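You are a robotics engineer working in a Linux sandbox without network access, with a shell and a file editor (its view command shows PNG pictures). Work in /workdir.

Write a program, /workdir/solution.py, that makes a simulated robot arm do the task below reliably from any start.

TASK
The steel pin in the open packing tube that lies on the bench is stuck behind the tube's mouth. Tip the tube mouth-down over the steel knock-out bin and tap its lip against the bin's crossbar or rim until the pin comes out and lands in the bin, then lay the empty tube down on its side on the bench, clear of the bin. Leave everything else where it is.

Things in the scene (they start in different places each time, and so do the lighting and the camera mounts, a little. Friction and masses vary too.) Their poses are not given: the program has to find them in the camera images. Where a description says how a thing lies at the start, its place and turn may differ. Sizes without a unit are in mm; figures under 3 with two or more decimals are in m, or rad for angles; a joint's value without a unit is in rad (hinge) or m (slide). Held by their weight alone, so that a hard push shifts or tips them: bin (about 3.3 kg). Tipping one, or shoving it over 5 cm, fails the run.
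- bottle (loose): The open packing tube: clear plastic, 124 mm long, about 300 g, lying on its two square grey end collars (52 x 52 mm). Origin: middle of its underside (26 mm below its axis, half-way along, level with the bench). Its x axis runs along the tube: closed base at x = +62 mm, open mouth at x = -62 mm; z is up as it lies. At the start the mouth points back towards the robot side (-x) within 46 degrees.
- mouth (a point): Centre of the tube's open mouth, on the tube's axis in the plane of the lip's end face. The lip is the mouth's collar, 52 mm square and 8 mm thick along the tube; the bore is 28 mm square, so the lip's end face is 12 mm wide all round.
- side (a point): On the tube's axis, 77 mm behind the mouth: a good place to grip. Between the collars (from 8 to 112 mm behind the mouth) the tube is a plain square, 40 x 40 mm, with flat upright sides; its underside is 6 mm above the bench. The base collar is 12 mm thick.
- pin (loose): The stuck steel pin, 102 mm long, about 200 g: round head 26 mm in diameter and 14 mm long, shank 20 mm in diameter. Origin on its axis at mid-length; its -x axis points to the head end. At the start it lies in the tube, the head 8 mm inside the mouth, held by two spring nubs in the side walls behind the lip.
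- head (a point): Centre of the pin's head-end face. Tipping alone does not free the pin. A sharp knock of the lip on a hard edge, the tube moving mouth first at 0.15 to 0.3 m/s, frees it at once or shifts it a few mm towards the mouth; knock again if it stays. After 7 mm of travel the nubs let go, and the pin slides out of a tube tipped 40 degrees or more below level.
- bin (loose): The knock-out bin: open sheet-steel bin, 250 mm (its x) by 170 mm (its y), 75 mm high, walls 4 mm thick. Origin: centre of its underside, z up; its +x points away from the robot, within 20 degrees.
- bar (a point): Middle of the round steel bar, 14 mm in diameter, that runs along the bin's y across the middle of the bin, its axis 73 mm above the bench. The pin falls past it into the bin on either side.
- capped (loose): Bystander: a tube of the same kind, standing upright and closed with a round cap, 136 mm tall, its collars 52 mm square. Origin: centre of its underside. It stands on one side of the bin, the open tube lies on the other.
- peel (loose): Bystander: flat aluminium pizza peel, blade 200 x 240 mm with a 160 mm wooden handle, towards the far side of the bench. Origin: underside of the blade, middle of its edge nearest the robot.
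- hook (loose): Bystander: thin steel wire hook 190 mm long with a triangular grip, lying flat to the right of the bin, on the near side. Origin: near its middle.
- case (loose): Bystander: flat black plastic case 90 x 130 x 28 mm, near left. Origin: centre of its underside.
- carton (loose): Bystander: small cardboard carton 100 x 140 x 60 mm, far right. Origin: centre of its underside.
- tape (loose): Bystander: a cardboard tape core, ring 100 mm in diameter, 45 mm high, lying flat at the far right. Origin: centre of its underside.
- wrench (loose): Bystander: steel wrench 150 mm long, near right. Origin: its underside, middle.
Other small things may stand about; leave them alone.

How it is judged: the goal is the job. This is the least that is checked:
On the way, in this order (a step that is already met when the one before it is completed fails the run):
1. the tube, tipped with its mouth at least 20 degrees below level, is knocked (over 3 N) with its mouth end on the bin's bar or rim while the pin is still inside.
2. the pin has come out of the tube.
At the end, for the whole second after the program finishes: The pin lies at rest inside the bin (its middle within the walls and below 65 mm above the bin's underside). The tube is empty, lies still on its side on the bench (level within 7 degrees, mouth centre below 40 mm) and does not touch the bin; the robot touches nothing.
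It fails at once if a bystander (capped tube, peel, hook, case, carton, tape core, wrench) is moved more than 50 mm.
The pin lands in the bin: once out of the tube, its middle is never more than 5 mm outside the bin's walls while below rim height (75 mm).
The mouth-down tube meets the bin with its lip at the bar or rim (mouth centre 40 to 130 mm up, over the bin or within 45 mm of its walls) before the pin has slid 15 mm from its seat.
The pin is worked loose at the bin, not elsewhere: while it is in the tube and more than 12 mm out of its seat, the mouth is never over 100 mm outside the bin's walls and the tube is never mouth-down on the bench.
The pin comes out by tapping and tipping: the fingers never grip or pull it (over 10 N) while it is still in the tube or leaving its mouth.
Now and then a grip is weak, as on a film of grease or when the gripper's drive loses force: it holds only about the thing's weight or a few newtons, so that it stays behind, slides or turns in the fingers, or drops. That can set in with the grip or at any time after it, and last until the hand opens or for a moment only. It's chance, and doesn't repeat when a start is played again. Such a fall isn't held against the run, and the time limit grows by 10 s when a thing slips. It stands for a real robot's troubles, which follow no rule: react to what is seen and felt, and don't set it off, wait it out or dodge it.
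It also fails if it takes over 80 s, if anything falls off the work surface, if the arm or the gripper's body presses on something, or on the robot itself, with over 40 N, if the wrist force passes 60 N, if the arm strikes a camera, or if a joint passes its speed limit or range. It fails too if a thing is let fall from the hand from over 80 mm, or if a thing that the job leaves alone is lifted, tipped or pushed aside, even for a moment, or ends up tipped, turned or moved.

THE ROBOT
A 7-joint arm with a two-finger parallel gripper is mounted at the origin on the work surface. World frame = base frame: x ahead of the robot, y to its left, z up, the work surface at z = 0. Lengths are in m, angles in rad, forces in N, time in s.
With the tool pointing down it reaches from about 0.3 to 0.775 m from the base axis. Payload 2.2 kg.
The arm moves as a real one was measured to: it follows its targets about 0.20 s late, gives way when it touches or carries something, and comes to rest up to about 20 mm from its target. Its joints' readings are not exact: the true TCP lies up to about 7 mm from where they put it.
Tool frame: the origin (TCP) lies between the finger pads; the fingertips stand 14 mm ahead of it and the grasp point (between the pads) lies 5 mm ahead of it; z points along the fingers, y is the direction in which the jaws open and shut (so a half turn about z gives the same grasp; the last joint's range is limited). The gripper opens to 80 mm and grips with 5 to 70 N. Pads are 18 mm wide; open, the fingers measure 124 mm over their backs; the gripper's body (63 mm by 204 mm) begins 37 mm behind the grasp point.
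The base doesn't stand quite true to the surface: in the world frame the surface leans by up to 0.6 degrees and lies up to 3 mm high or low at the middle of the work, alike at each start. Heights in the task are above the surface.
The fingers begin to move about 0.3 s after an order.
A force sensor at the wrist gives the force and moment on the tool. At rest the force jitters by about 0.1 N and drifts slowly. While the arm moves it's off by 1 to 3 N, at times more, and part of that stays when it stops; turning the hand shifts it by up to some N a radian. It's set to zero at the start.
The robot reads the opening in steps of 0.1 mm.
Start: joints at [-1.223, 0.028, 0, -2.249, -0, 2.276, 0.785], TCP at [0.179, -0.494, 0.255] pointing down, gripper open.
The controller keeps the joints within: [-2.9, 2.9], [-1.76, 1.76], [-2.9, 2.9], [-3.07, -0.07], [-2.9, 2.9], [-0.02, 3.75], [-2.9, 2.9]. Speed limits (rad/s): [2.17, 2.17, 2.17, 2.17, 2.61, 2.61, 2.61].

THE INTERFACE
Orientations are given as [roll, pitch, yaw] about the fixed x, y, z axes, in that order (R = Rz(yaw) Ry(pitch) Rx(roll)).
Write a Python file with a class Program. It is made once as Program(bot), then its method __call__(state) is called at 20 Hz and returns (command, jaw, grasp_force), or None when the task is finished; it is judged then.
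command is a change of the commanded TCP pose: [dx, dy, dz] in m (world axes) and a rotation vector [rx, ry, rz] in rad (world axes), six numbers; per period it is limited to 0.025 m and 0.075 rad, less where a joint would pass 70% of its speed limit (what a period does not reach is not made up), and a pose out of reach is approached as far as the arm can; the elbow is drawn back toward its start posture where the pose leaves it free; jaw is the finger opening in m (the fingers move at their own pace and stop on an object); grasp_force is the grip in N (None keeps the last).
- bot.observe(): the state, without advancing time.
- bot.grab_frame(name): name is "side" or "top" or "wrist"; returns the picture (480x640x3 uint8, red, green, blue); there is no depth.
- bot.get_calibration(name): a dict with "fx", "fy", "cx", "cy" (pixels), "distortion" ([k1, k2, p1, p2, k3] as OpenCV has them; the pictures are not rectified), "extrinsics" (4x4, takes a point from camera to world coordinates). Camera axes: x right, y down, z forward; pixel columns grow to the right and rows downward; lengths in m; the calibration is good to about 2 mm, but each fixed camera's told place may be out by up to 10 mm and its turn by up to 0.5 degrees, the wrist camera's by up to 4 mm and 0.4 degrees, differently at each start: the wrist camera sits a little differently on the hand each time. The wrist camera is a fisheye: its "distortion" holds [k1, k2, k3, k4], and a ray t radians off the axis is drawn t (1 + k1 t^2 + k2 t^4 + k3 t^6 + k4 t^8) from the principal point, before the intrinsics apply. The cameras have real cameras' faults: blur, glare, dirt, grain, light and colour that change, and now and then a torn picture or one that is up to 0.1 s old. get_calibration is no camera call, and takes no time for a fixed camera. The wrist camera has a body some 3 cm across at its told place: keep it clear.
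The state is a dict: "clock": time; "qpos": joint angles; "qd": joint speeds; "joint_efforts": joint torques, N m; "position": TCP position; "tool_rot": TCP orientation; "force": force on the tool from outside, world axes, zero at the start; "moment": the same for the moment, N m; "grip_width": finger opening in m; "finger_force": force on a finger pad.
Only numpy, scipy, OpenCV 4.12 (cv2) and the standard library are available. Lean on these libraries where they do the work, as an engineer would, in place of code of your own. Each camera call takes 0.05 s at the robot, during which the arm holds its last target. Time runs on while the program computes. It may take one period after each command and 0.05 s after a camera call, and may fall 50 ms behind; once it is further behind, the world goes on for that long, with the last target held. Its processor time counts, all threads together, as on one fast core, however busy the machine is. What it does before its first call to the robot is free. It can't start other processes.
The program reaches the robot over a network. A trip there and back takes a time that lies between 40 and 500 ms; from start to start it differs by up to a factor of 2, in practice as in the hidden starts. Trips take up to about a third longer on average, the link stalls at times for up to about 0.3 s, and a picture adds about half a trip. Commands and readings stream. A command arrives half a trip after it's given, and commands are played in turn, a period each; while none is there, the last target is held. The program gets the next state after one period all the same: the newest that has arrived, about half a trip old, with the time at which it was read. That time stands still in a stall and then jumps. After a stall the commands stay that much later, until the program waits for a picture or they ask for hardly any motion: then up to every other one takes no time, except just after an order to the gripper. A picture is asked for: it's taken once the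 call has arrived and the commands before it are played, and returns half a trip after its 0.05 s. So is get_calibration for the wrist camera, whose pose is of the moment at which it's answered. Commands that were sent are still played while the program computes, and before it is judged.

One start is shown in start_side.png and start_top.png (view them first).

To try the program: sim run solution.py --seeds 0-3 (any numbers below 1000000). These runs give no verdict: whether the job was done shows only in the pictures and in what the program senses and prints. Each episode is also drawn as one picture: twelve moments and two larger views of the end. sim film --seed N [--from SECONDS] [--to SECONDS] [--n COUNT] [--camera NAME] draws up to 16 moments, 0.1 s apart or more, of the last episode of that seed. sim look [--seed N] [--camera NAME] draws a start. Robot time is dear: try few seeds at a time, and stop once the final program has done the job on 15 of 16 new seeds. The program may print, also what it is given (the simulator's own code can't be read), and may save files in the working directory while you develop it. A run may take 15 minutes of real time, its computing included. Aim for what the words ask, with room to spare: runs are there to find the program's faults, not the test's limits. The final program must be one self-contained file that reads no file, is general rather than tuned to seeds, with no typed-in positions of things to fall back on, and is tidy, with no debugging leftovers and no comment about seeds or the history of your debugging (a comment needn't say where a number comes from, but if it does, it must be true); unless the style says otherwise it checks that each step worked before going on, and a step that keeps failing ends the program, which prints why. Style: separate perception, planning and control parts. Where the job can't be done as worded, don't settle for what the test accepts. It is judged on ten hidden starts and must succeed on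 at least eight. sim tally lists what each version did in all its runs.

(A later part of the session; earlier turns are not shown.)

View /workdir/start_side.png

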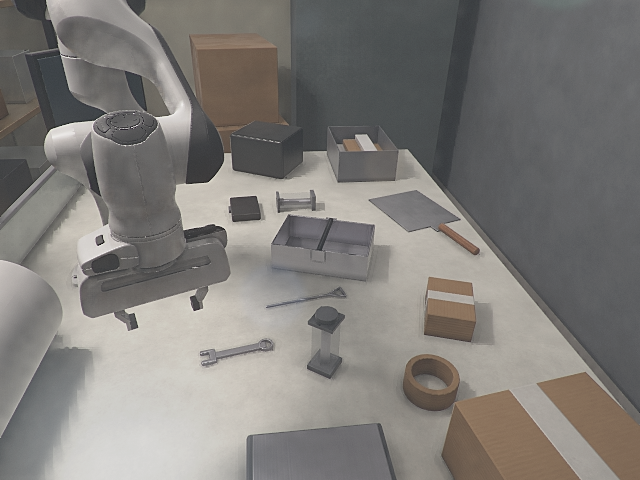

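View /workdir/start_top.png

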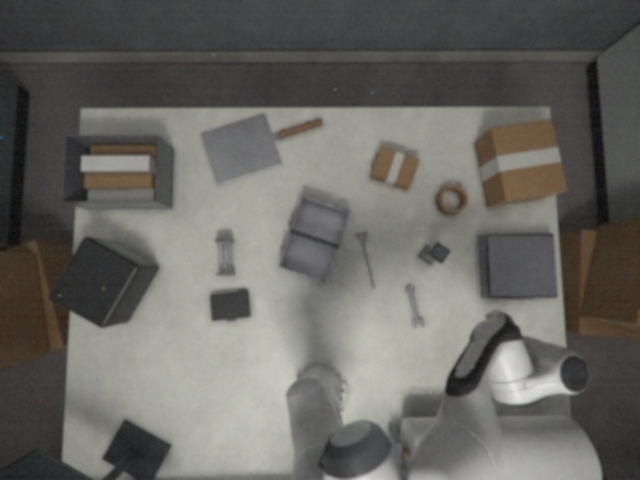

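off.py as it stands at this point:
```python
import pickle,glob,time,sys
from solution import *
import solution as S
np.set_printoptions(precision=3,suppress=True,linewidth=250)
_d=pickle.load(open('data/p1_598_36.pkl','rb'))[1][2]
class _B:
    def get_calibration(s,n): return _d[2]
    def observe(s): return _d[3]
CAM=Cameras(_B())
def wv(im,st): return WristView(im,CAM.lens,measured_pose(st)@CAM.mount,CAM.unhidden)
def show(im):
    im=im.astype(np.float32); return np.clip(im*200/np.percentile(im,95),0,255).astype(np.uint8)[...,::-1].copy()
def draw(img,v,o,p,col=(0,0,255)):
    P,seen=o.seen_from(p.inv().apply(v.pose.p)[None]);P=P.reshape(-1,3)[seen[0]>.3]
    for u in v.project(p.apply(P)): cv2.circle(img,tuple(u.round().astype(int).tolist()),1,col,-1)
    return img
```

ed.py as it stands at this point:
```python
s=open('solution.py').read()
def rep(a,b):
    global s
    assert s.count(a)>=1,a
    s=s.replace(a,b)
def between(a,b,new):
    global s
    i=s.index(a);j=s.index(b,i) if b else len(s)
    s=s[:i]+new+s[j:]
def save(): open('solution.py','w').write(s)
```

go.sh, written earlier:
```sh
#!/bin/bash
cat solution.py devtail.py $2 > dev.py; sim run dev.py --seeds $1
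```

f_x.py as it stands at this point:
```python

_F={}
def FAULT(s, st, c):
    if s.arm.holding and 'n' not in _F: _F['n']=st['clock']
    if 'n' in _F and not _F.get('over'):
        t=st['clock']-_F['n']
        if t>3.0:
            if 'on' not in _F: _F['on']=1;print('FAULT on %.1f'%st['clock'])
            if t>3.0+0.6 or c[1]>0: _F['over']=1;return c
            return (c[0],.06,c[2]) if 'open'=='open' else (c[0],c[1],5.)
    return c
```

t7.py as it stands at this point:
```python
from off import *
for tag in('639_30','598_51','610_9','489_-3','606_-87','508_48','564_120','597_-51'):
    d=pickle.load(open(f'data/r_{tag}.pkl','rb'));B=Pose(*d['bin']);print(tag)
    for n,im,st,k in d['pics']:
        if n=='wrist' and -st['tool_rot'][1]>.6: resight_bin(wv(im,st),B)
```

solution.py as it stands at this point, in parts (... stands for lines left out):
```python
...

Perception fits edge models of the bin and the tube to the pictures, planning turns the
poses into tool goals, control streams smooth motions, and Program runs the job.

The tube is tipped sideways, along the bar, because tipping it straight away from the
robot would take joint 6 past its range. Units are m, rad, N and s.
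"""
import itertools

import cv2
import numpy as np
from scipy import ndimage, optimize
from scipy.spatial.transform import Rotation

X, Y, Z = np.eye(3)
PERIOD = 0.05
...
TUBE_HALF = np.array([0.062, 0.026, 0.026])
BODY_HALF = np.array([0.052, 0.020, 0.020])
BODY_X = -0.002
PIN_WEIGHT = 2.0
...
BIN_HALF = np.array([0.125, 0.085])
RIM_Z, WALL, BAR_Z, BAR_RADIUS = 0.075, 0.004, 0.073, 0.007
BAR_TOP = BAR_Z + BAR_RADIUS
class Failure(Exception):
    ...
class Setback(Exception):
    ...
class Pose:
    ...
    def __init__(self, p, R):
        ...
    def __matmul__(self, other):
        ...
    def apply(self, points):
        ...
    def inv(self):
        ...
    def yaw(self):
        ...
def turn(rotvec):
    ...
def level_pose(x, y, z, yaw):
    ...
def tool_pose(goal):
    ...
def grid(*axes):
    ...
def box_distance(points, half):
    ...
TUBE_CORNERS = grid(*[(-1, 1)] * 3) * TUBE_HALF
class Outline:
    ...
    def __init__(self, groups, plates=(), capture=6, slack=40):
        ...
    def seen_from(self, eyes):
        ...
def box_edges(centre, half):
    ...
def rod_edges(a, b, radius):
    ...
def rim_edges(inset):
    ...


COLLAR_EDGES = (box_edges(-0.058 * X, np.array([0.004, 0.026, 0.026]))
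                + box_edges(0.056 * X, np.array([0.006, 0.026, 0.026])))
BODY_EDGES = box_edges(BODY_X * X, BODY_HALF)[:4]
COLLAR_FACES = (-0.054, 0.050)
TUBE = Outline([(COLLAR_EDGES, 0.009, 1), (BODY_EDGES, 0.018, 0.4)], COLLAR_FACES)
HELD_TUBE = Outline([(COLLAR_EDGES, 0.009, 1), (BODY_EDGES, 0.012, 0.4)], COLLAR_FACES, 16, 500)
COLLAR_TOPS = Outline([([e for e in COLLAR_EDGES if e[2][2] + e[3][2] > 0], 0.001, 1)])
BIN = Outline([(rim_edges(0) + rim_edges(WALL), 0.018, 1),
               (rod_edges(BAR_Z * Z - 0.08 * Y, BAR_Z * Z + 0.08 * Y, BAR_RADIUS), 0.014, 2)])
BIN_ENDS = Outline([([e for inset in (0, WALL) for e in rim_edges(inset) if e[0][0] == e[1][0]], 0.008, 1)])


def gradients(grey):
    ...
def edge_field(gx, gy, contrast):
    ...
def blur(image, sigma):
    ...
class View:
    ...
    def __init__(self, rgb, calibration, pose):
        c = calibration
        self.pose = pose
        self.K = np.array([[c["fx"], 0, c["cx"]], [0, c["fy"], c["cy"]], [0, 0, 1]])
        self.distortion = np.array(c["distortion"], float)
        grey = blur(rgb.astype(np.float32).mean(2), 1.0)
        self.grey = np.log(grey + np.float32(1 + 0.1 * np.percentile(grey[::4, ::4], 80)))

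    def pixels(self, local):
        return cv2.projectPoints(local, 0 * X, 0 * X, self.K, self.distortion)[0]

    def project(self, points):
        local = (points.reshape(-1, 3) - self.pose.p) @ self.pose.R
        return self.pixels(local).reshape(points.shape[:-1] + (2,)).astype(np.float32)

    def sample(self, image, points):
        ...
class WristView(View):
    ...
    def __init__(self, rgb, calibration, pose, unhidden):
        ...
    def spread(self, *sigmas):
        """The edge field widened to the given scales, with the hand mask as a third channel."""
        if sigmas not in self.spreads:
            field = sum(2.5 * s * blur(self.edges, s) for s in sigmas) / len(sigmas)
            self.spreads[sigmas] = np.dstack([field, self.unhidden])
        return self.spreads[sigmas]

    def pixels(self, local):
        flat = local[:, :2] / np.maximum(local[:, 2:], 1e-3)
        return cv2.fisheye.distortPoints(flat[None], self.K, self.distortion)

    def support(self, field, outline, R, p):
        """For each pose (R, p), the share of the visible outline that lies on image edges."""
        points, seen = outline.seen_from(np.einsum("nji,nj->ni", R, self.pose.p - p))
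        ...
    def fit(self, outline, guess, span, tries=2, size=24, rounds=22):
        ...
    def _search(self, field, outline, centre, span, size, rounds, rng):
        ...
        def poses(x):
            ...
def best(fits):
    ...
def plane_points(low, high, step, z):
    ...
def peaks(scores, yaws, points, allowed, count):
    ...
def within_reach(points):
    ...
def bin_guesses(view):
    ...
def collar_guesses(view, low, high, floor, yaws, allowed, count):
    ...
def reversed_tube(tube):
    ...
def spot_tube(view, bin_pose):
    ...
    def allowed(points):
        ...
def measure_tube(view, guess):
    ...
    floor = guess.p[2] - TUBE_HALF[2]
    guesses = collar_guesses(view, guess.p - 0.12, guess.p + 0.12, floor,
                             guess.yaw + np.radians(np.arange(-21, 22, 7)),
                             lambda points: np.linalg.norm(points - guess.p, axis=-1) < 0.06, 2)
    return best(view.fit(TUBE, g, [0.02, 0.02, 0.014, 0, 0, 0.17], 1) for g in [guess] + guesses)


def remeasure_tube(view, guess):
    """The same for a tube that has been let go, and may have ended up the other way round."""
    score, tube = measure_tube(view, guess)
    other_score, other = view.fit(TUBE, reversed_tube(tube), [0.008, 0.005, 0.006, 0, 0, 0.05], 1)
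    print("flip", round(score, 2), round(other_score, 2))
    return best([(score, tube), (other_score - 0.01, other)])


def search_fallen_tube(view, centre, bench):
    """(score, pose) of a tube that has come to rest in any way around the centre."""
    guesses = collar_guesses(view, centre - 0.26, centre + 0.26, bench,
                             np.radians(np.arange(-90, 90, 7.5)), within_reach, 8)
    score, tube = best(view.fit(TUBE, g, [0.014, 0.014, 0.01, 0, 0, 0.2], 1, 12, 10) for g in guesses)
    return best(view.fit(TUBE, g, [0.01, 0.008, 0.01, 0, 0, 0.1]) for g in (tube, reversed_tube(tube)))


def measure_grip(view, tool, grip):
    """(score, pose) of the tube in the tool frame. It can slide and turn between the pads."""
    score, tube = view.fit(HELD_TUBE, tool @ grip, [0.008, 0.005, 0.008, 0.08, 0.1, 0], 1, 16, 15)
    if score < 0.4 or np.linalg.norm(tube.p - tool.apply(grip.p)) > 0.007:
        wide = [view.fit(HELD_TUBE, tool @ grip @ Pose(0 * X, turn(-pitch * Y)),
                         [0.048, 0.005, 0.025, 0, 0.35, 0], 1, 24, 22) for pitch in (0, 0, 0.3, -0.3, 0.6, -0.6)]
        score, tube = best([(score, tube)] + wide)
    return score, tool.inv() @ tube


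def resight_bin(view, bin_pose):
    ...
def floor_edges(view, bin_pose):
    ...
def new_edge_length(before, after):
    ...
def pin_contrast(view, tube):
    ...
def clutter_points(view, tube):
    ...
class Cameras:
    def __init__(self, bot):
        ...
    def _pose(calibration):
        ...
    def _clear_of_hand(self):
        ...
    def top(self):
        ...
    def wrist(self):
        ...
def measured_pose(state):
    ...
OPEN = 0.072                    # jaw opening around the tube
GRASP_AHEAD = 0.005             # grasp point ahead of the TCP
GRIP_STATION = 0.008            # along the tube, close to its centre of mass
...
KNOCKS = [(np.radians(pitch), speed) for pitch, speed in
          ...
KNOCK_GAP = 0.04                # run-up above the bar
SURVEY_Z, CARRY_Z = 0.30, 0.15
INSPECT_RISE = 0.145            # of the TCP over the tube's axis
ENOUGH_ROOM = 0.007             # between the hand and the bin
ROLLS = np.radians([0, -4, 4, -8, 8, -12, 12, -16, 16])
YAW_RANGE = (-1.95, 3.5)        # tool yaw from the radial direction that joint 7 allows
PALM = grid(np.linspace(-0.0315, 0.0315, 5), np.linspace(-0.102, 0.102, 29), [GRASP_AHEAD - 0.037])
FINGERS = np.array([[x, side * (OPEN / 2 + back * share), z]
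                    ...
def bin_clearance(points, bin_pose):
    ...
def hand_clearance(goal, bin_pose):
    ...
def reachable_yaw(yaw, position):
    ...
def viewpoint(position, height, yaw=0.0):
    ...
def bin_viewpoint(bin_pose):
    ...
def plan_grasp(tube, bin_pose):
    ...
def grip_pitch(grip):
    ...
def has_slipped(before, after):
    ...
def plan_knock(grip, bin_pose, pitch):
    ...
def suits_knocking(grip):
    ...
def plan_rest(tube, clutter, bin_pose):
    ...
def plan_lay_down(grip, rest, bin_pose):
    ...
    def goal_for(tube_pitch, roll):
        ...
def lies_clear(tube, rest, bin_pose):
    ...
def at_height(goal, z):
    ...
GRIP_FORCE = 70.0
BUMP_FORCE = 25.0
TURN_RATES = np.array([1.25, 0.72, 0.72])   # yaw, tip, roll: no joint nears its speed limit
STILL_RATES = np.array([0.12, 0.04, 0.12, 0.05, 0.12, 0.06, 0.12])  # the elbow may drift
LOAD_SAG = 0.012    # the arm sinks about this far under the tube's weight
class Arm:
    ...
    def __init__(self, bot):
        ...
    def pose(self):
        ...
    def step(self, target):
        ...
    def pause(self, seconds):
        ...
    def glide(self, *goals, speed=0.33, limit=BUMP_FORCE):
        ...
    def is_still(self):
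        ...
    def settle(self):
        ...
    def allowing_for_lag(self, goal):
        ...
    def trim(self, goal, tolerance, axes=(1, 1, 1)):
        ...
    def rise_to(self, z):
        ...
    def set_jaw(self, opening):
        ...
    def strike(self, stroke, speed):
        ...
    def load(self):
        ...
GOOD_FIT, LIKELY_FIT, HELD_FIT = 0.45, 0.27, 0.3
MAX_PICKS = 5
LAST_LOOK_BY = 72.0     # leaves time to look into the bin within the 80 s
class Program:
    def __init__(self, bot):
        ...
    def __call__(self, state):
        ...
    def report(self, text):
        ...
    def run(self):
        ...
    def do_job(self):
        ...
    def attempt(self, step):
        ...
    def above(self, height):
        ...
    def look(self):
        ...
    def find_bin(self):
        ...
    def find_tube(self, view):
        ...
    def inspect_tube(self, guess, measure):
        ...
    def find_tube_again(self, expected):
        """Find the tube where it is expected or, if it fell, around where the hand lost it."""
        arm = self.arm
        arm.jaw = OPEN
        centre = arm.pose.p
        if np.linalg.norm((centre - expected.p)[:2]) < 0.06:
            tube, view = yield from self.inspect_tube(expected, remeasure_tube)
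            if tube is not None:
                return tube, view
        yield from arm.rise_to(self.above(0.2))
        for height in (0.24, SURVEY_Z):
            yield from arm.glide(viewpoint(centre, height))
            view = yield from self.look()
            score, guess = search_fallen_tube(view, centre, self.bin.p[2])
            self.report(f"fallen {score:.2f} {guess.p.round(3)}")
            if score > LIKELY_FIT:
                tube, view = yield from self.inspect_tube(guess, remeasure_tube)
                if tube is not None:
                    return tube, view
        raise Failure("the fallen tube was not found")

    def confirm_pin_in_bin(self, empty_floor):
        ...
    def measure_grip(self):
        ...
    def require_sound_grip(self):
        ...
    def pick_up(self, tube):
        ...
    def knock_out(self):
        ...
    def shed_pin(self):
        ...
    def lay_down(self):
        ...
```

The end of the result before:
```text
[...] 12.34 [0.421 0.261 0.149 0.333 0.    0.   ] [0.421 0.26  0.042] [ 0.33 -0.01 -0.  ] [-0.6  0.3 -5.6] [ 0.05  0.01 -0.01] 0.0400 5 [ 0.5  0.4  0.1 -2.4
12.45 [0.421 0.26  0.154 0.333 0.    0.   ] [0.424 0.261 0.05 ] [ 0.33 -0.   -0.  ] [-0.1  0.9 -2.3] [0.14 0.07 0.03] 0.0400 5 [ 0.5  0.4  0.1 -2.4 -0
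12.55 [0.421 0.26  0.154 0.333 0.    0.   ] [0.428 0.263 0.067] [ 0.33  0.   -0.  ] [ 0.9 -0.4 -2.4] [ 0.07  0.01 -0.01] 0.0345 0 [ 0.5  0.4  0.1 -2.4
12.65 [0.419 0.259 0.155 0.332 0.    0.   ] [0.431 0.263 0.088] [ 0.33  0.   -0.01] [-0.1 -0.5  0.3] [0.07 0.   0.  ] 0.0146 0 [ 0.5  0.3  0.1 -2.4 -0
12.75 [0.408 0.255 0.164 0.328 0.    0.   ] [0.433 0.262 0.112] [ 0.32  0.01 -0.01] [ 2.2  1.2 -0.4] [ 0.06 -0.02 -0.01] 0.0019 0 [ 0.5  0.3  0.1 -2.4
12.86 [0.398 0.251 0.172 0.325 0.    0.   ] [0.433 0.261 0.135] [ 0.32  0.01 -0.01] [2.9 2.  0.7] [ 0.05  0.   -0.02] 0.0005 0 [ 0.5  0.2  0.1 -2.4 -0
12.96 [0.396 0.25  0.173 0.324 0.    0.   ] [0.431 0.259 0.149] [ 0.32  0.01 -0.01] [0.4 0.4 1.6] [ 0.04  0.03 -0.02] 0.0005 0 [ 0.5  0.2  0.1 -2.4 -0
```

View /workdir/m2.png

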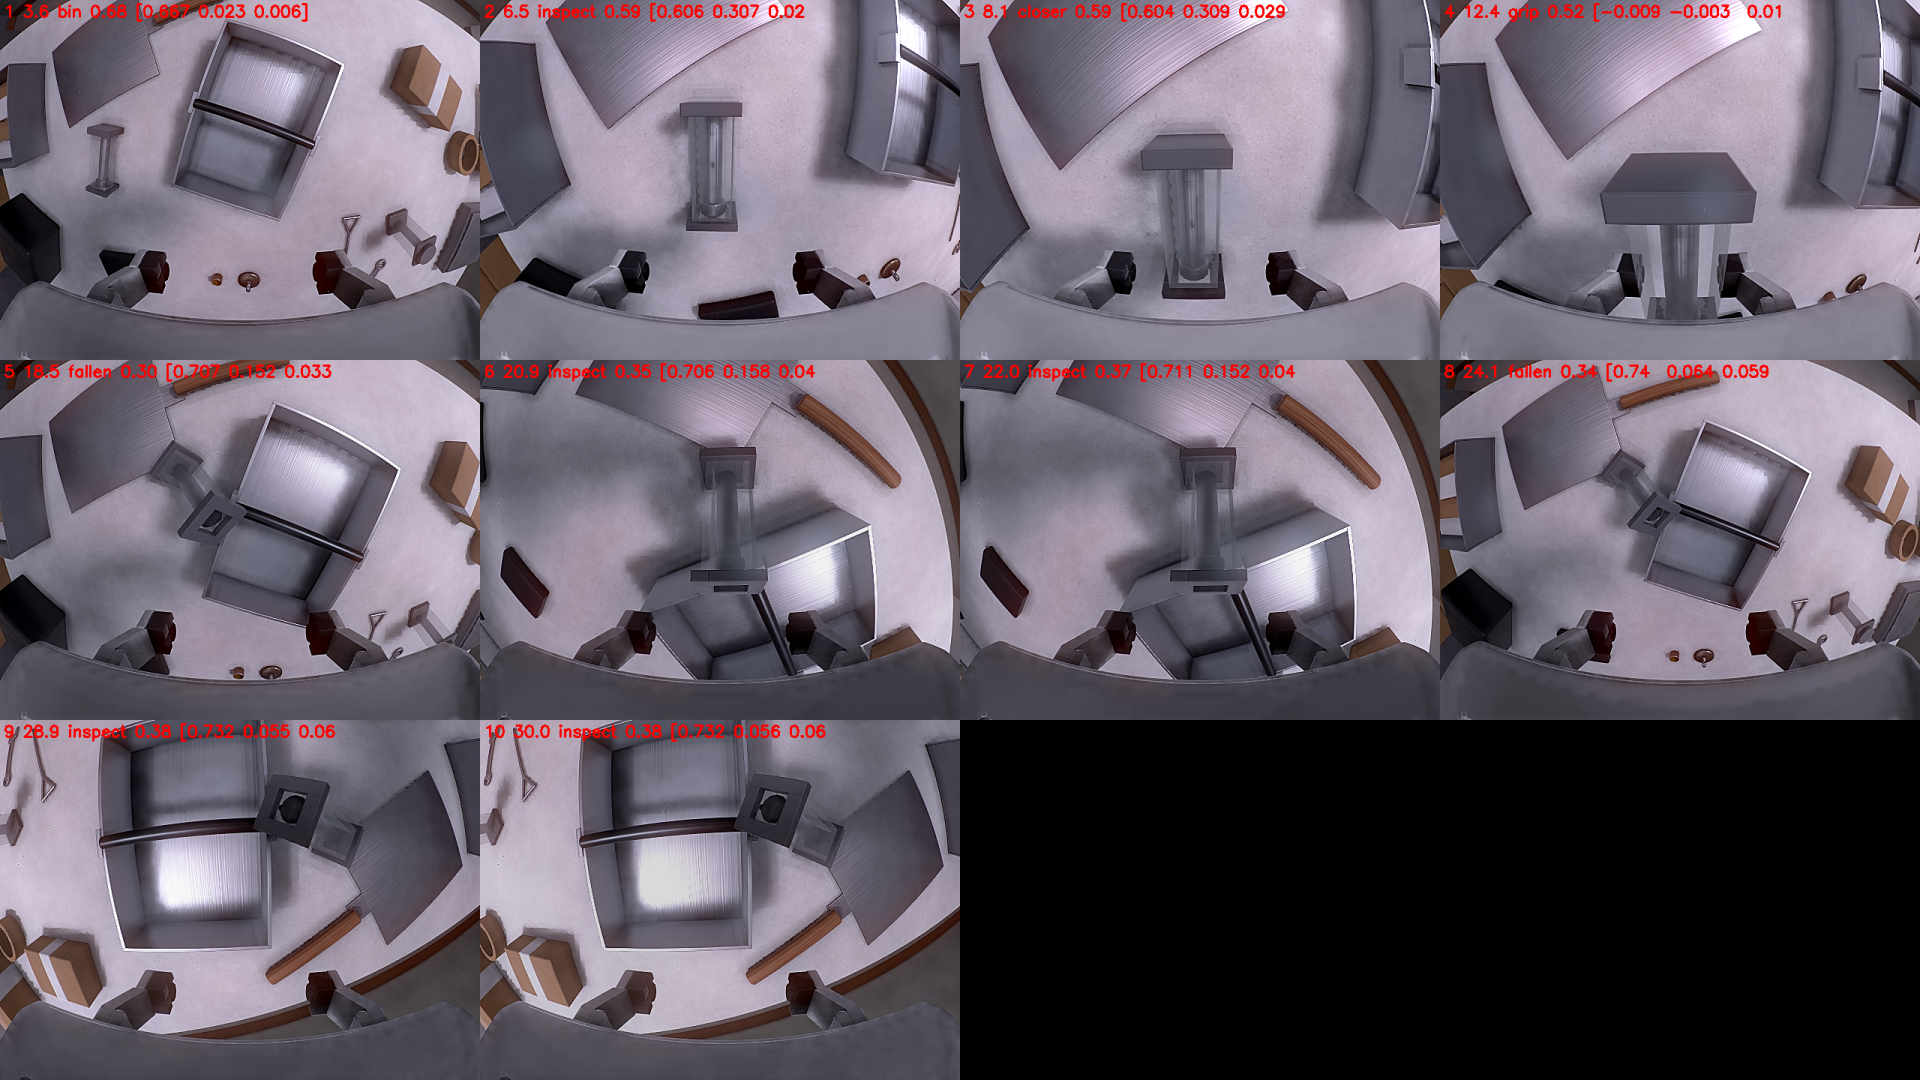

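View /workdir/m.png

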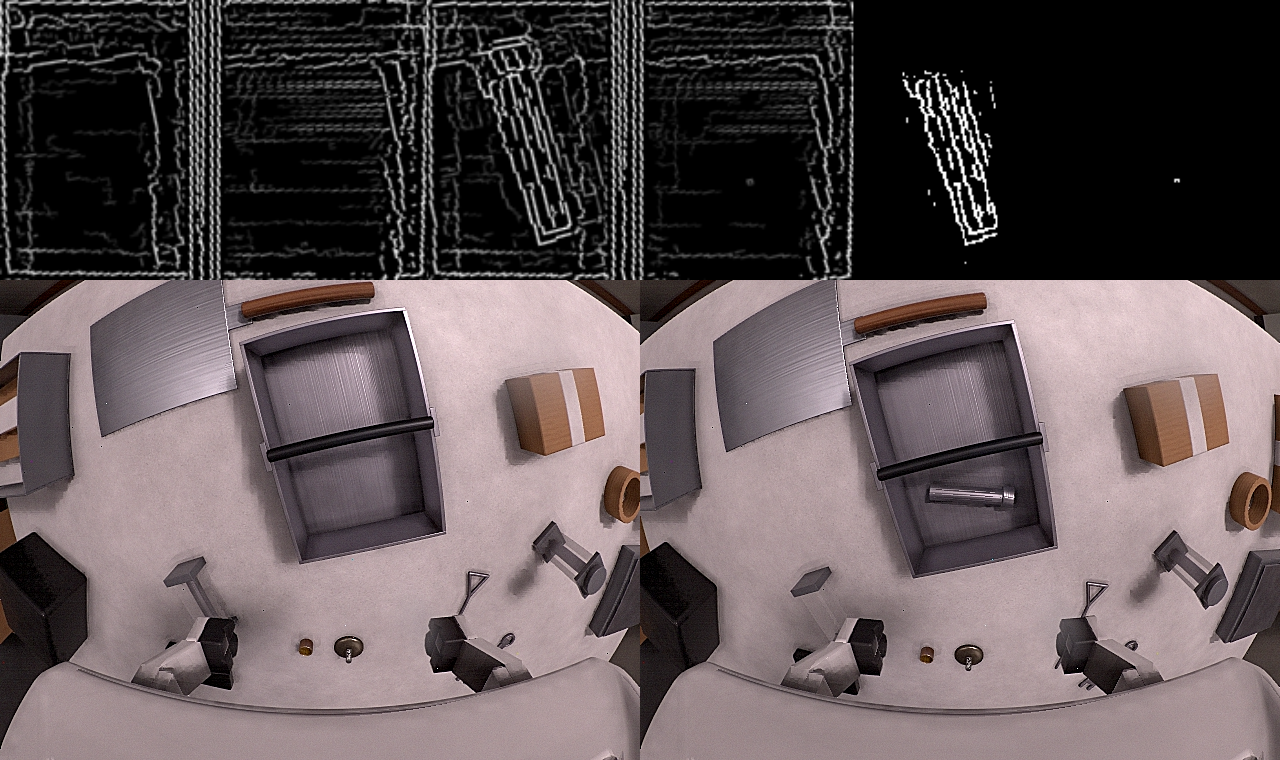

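```bash
cd /workdir; cat > f_drop.py <<'E'
_F={}
def FAULT(s, st, c):
    if s.arm.holding and 'on' not in _F:
        d=np.linalg.norm(s.arm.target[:2]-s.bin.p[:2]);k=int(abs(s.bin.p[0])*1e4)%3
        if (d<DIST and s.arm.target[4]>=TIP): _F['on']=st['clock'];print('FAULT on %.1f'%st['clock'])
    if 'on' in _F and st['clock']<_F['on']+.6: return c[0],.06,c[2]
    return c
E
cat > f_col.py <<'E'
def _fa(self,expected):
    arm=self.arm;arm.jaw=OPEN;c=arm.pose.p;print('centre',c)
    yield from arm.rise_to(.22)
    yield from arm.glide(viewpoint(c,.24));yield from self.look()
    yield from arm.glide(bin_viewpoint(self.bin));yield from self.look()
    raise Failure('end')
Program.find_tube_again=_fa
E
r(){ (echo "DIST=$2;TIP=$3"; cat f_drop.py f_col.py) > f_y.py; ./go.sh $1 f_y.py | grep -E "FAULT|centre|tag|slipp"; }; r 18 .13 0; r 19 .09 0; r 20 .1 .8; r 21 .1 .8; r 22 .2 0; python3 - <<'E'
from off import *
import os
ims=[]
for f in sorted(glob.glob('data/r_*'),key=os.path.getmtime)[-5:]:
    d=pickle.load(open(f,'rb'));ims.append(cv2.putText(show(d['pics'][-2][1]),f,(5,25),0,.8,(0,0,255),2))
ims.append(0*ims[0]);cv2.imwrite('m.png',np.vstack([np.hstack(ims[:3]),np.hstack(ims[3:])]))
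E
```

View /workdir/m.png

```text
    FAULT on 14.8
     16.5 s: the tube slipped out of the fingers
    centre [0.52990219 0.04410869 0.21123834]
    tag 515_-13
    FAULT on 15.3
     17.5 s: the tube slipped out of the fingers
    centre [0.62000753 0.02560443 0.20911862]
    tag 601_-32
    FAULT on 15.6
     17.3 s: the tube slipped out of the fingers
    centre [0.64499676 0.02704671 0.21300943]
    tag 647_-33
     12.0 s: the tube slipped out of the fingers
    centre [0.57014381 0.23536118 0.09718385]
    tag 613_-38
    FAULT on 16.4
     18.3 s: the tube slipped out of the fingers
    centre [6.46171537e-01 8.08166900e-05 2.08641402e-01]
    tag 655_-62
```

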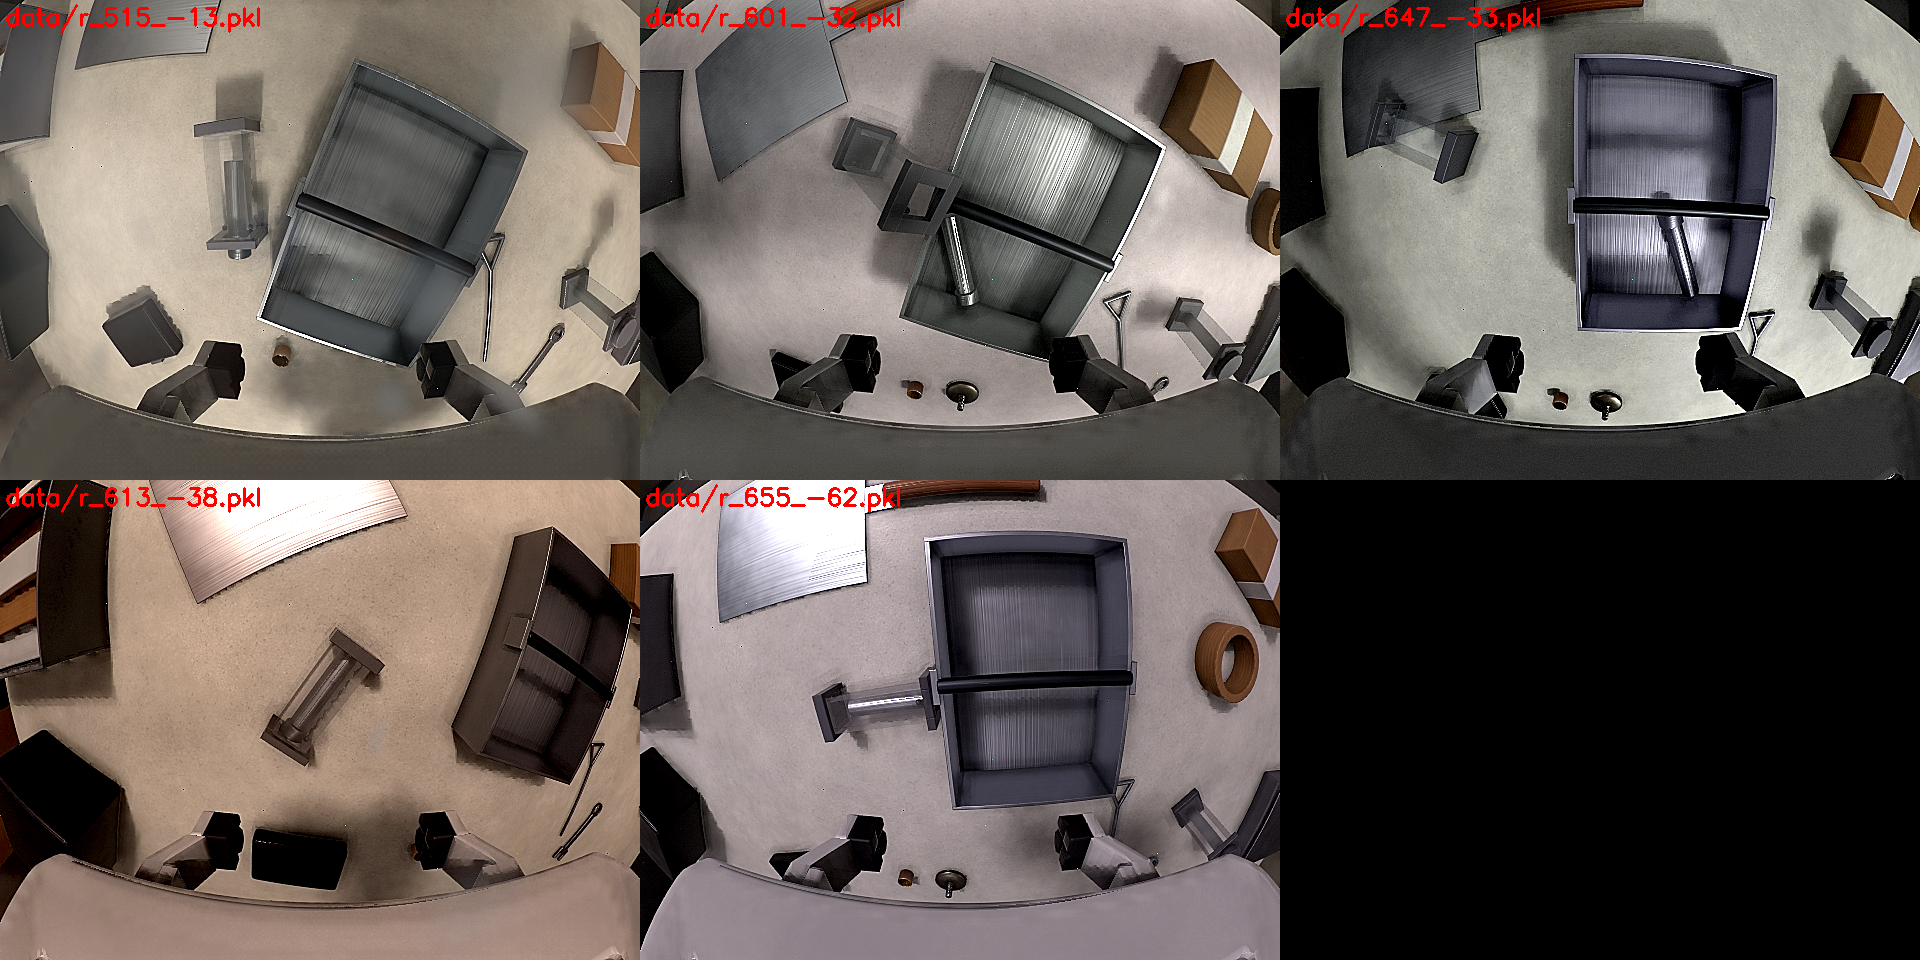

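```bash
cd /workdir; python3 - <<'E'
from ed import *
between("def remeasure_tube","def measure_grip(view",'''def either_way_round(view, tube, span):
    """The better fit of the tube as guessed and end for end."""
    return best(view.fit(TUBE, guess, span, 1, 16) for guess in (tube, reversed_tube(tube)))


def remeasure_tube(view, guess):
    """(score, pose) of a tube that has been let go or dropped near the guess, from close above."""
    if is_level(guess):
        _, tube = measure_tube(view, level_pose(*guess.p, guess.yaw))
        return either_way_round(view, tube, [0.008, 0.005, 0.006, 0, 0, 0.05])
    _, tube = view.fit(TUBE, guess, [0.015] * 3 + [0.25] * 3, 3, 16, 30)
    return either_way_round(view, tube, [0.008] * 3 + [0.08] * 3)


def is_level(tube):
    return abs(tube.R[2, 0]) < 0.12 and abs(tube.R[2, 1] * tube.R[2, 2]) < 0.12


def propped_poses(centre, bin_pose):
    """Random (R, p) of a tube that leans on the bin, lies across its top or stands on end."""
    rng = np.random.default_rng(0)

    def turns(pitch, roll):
        return Rotation.from_euler("ZYX", np.c_[rng.uniform(-np.pi, np.pi, len(pitch)), pitch, roll]).as_matrix()

    count = 16000
    pitch = rng.uniform(0.6, 1.1, count)
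    leaning = turns(pitch, rng.normal(0, 0.2, count))
    props = BIN.points[rng.integers(len(BIN.points), size=count)] + rng.normal(0, 0.006, (count, 3)) * (X + Y)
    from_prop = np.outer(RIM_Z / np.sin(pitch) - TUBE_HALF[0], X) + TUBE_HALF[2] * Z
    leaning_at = bin_pose.apply(props) + np.einsum("nij,nj->ni", leaning, from_prop)
    count = 3000
    across = turns(rng.normal(0, 0.08, count), np.zeros(count))
    across_at = bin_pose.apply(np.c_[rng.uniform(-BIN_HALF, BIN_HALF, (count, 2)), np.full(count, 0.1)])
    standing = turns(np.full(count, np.pi / 2), np.zeros(count))
    standing_at = np.c_[centre[:2] + rng.uniform(-0.15, 0.15, (count, 2)),
                        np.full(count, bin_pose.p[2] + TUBE_HALF[0])]
    return np.vstack([leaning, across, standing]), np.vstack([leaning_at, across_at, standing_at])


def search_fallen_tube(view, centre, bin_pose):
    """(score, pose) of a tube that has come to rest in any way around the centre."""
    guesses = collar_guesses(view, centre - 0.28, centre + 0.28, bin_pose.p[2],
                             np.radians(np.arange(-90, 90, 7.5)), lambda p: np.isfinite(p[..., 0]), 10)
    score, tube = best(view.fit(TUBE, g, [0.014, 0.014, 0.01, 0, 0, 0.2], 1, 12, 10) for g in guesses)
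    lying = either_way_round(view, tube, [0.01, 0.008, 0.008, 0, 0, 0.1])
    if lying[0] > 0.52:
        return lying
    view = view.without(BIN, bin_pose)
    R, p = propped_poses(centre, bin_pose)
    field = view.spread(3, 7)
    scores = np.concatenate([view.support(field, ROUGH_TUBE, R[i:i + 1000], p[i:i + 1000])
                             for i in range(0, len(p), 1000)])
    span = [0.018] * 3 + [0.3] * 3
    fits = [view.fit(TUBE, Pose(p[i], R[i]), span, 1, 8, 14) for i in np.argsort(-scores)[:16]]
    _, tube = view.fit(TUBE, best(fits)[1], span, 2, 14, 26)
    return best([lying, either_way_round(view, tube, [0.008] * 3 + [0.1] * 3)])


''')
rep("HELD_TUBE = ","ROUGH_TUBE = Outline([(COLLAR_EDGES, 0.018, 1)], COLLAR_FACES, slack=100)\nHELD_TUBE = ")
rep("    def pixels(self, local):\n        flat",'''    def without(self, outline, pose):
        """A copy in which the edges of a known thing are left out of account."""
        points, _ = outline.seen_from(pose.inv().apply(self.pose.p)[None])
        reach = outline.tangents * outline.length[:, None] / 2
        lines = self.project(pose.apply(np.stack([points[0] - reach, points[0] + reach], 1)))
        other = copy.copy(self)
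        keep = cv2.polylines(np.ones_like(self.unhidden), lines.round().astype(np.int32), False, 0, 5)
        other.edges, other.spreads = self.edges * keep[..., None], {}
        return other

    def pixels(self, local):
        flat''')
rep("import itertools","import copy\nimport itertools")
rep("search_fallen_tube(view, centre, self.bin.p[2])","search_fallen_tube(view, centre, self.bin)")
save()
E
cat > t9.py <<'E'
from off import *
out=[]
for tag,ks in(('667_23',(5,8,6)),('601_-32',(-2,-1)),('515_-13',(-2,-1)),('647_-33',(-2,-1)),('655_-62',(-2,-1)),('613_-38',(-2,))):
    d=pickle.load(open(f'data/r_{tag}.pkl','rb'));B=Pose(*d['bin'])
    for k in ks:
        n,im,st,_=d['pics'][k];v=wv(im,st);t0=time.process_time();s,T=search_fallen_tube(v,st['position'],B)
        print(tag,k,round(s,2),T.p,T.R[:,0],T.R[2],round(time.process_time()-t0,1),end=' ')
        try: g,gr=plan_grasp(T,B);print(g,gr.p,round(grip_pitch(gr),2))
        except Failure as e: print(e)
        out.append(draw(show(im),v,TUBE,T))
cv2.imwrite('m.png',np.vstack([np.hstack(out[i:i+3]) for i in range(0,12,3)]))
E
OMP_NUM_THREADS=1 OPENBLAS_NUM_THREADS=1 python3 t9.py
```

View /workdir/m.png

```text
667_23 5 0.54 [0.713 0.153 0.066] [ 0.487  0.531 -0.693] [-0.693 -0.016  0.721] 1.3 [ 0.702  0.142  0.096  0.844  0.    -0.016] [0.016 0.    0.03 ] -0.77
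667_23 8 0.56 [0.713 0.153 0.063] [ 0.489  0.526 -0.695] [-0.695 -0.016  0.719] 1.2 [ 0.702  0.142  0.094  0.837  0.    -0.016] [0.016 0.    0.03 ] -0.77
667_23 6 0.44 [0.821 0.25  0.102] [ 0.36   0.154 -0.92 ] [-0.92   0.046 -0.389] 1.2 [ 0.813  0.247  0.137  0.513  0.    -0.046] [ 0.009 -0.     0.035] -1.17
601_-32 -2 0.55 [0.65  0.097 0.064] [ 0.333  0.629 -0.703] [-0.703 -0.022  0.711] 1.3 [ 0.642  0.083  0.094  1.105  0.    -0.022] [0.016 0.    0.03 ] -0.78
601_-32 -1 0.49 [0.65  0.095 0.062] [ 0.321  0.631 -0.706] [-0.706 -0.006  0.708] 1.2 [ 0.643  0.081  0.092  1.106  0.    -0.006] [ 0.016 -0.     0.031] -0.78
515_-13 -2 0.48 [0.546 0.146 0.031] [0.995 0.104 0.   ] [0. 0. 1.] 1.3 [ 0.553  0.15   0.046  0.104  0.    -0.209] [-0.008  0.     0.015] 0.0
515_-13 -1 0.52 [0.546 0.144 0.027] [0.996 0.093 0.   ] [0. 0. 1.] 0.4 [ 0.554  0.149  0.044  0.093  0.    -0.209] [-0.008  0.     0.018] -0.0
647_-33 -2 0.55 [0.715 0.236 0.029] [-0.44  -0.898  0.   ] [0. 0. 1.] 0.4 [0.712 0.229 0.041 1.116 0.    0.   ] [0.008 0.    0.012] -3.14
647_-33 -1 0.47 [0.586 0.005 0.08 ] [ 0.397 -0.201  0.895] [0.895 0.207 0.394] 1.2 [ 0.595 -0.003  0.115 -0.029  0.     0.208] [-0.009  0.     0.036] 1.16
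655_-62 -2 0.54 [0.613 0.095 0.022] [-0.138  0.99   0.   ] [0. 0. 1.] 0.4 [0.612 0.103 0.034 1.709 0.    0.   ] [-0.008 -0.     0.012] 0.0
655_-62 -1 0.5 [ 0.588 -0.032  0.077] [ 0.435 -0.17   0.884] [ 0.884 -0.423  0.198] 1.2 [ 0.598 -0.039  0.112  0.019  0.     0.199] [-0.01  -0.     0.036] 1.12
613_-38 -2 0.77 [0.561 0.238 0.028] [ 0.799 -0.602  0.   ] [0. 0. 1.] 0.4 [ 0.567  0.233  0.04  -0.646  0.     0.   ] [-0.008  0.     0.012] 0.0
```

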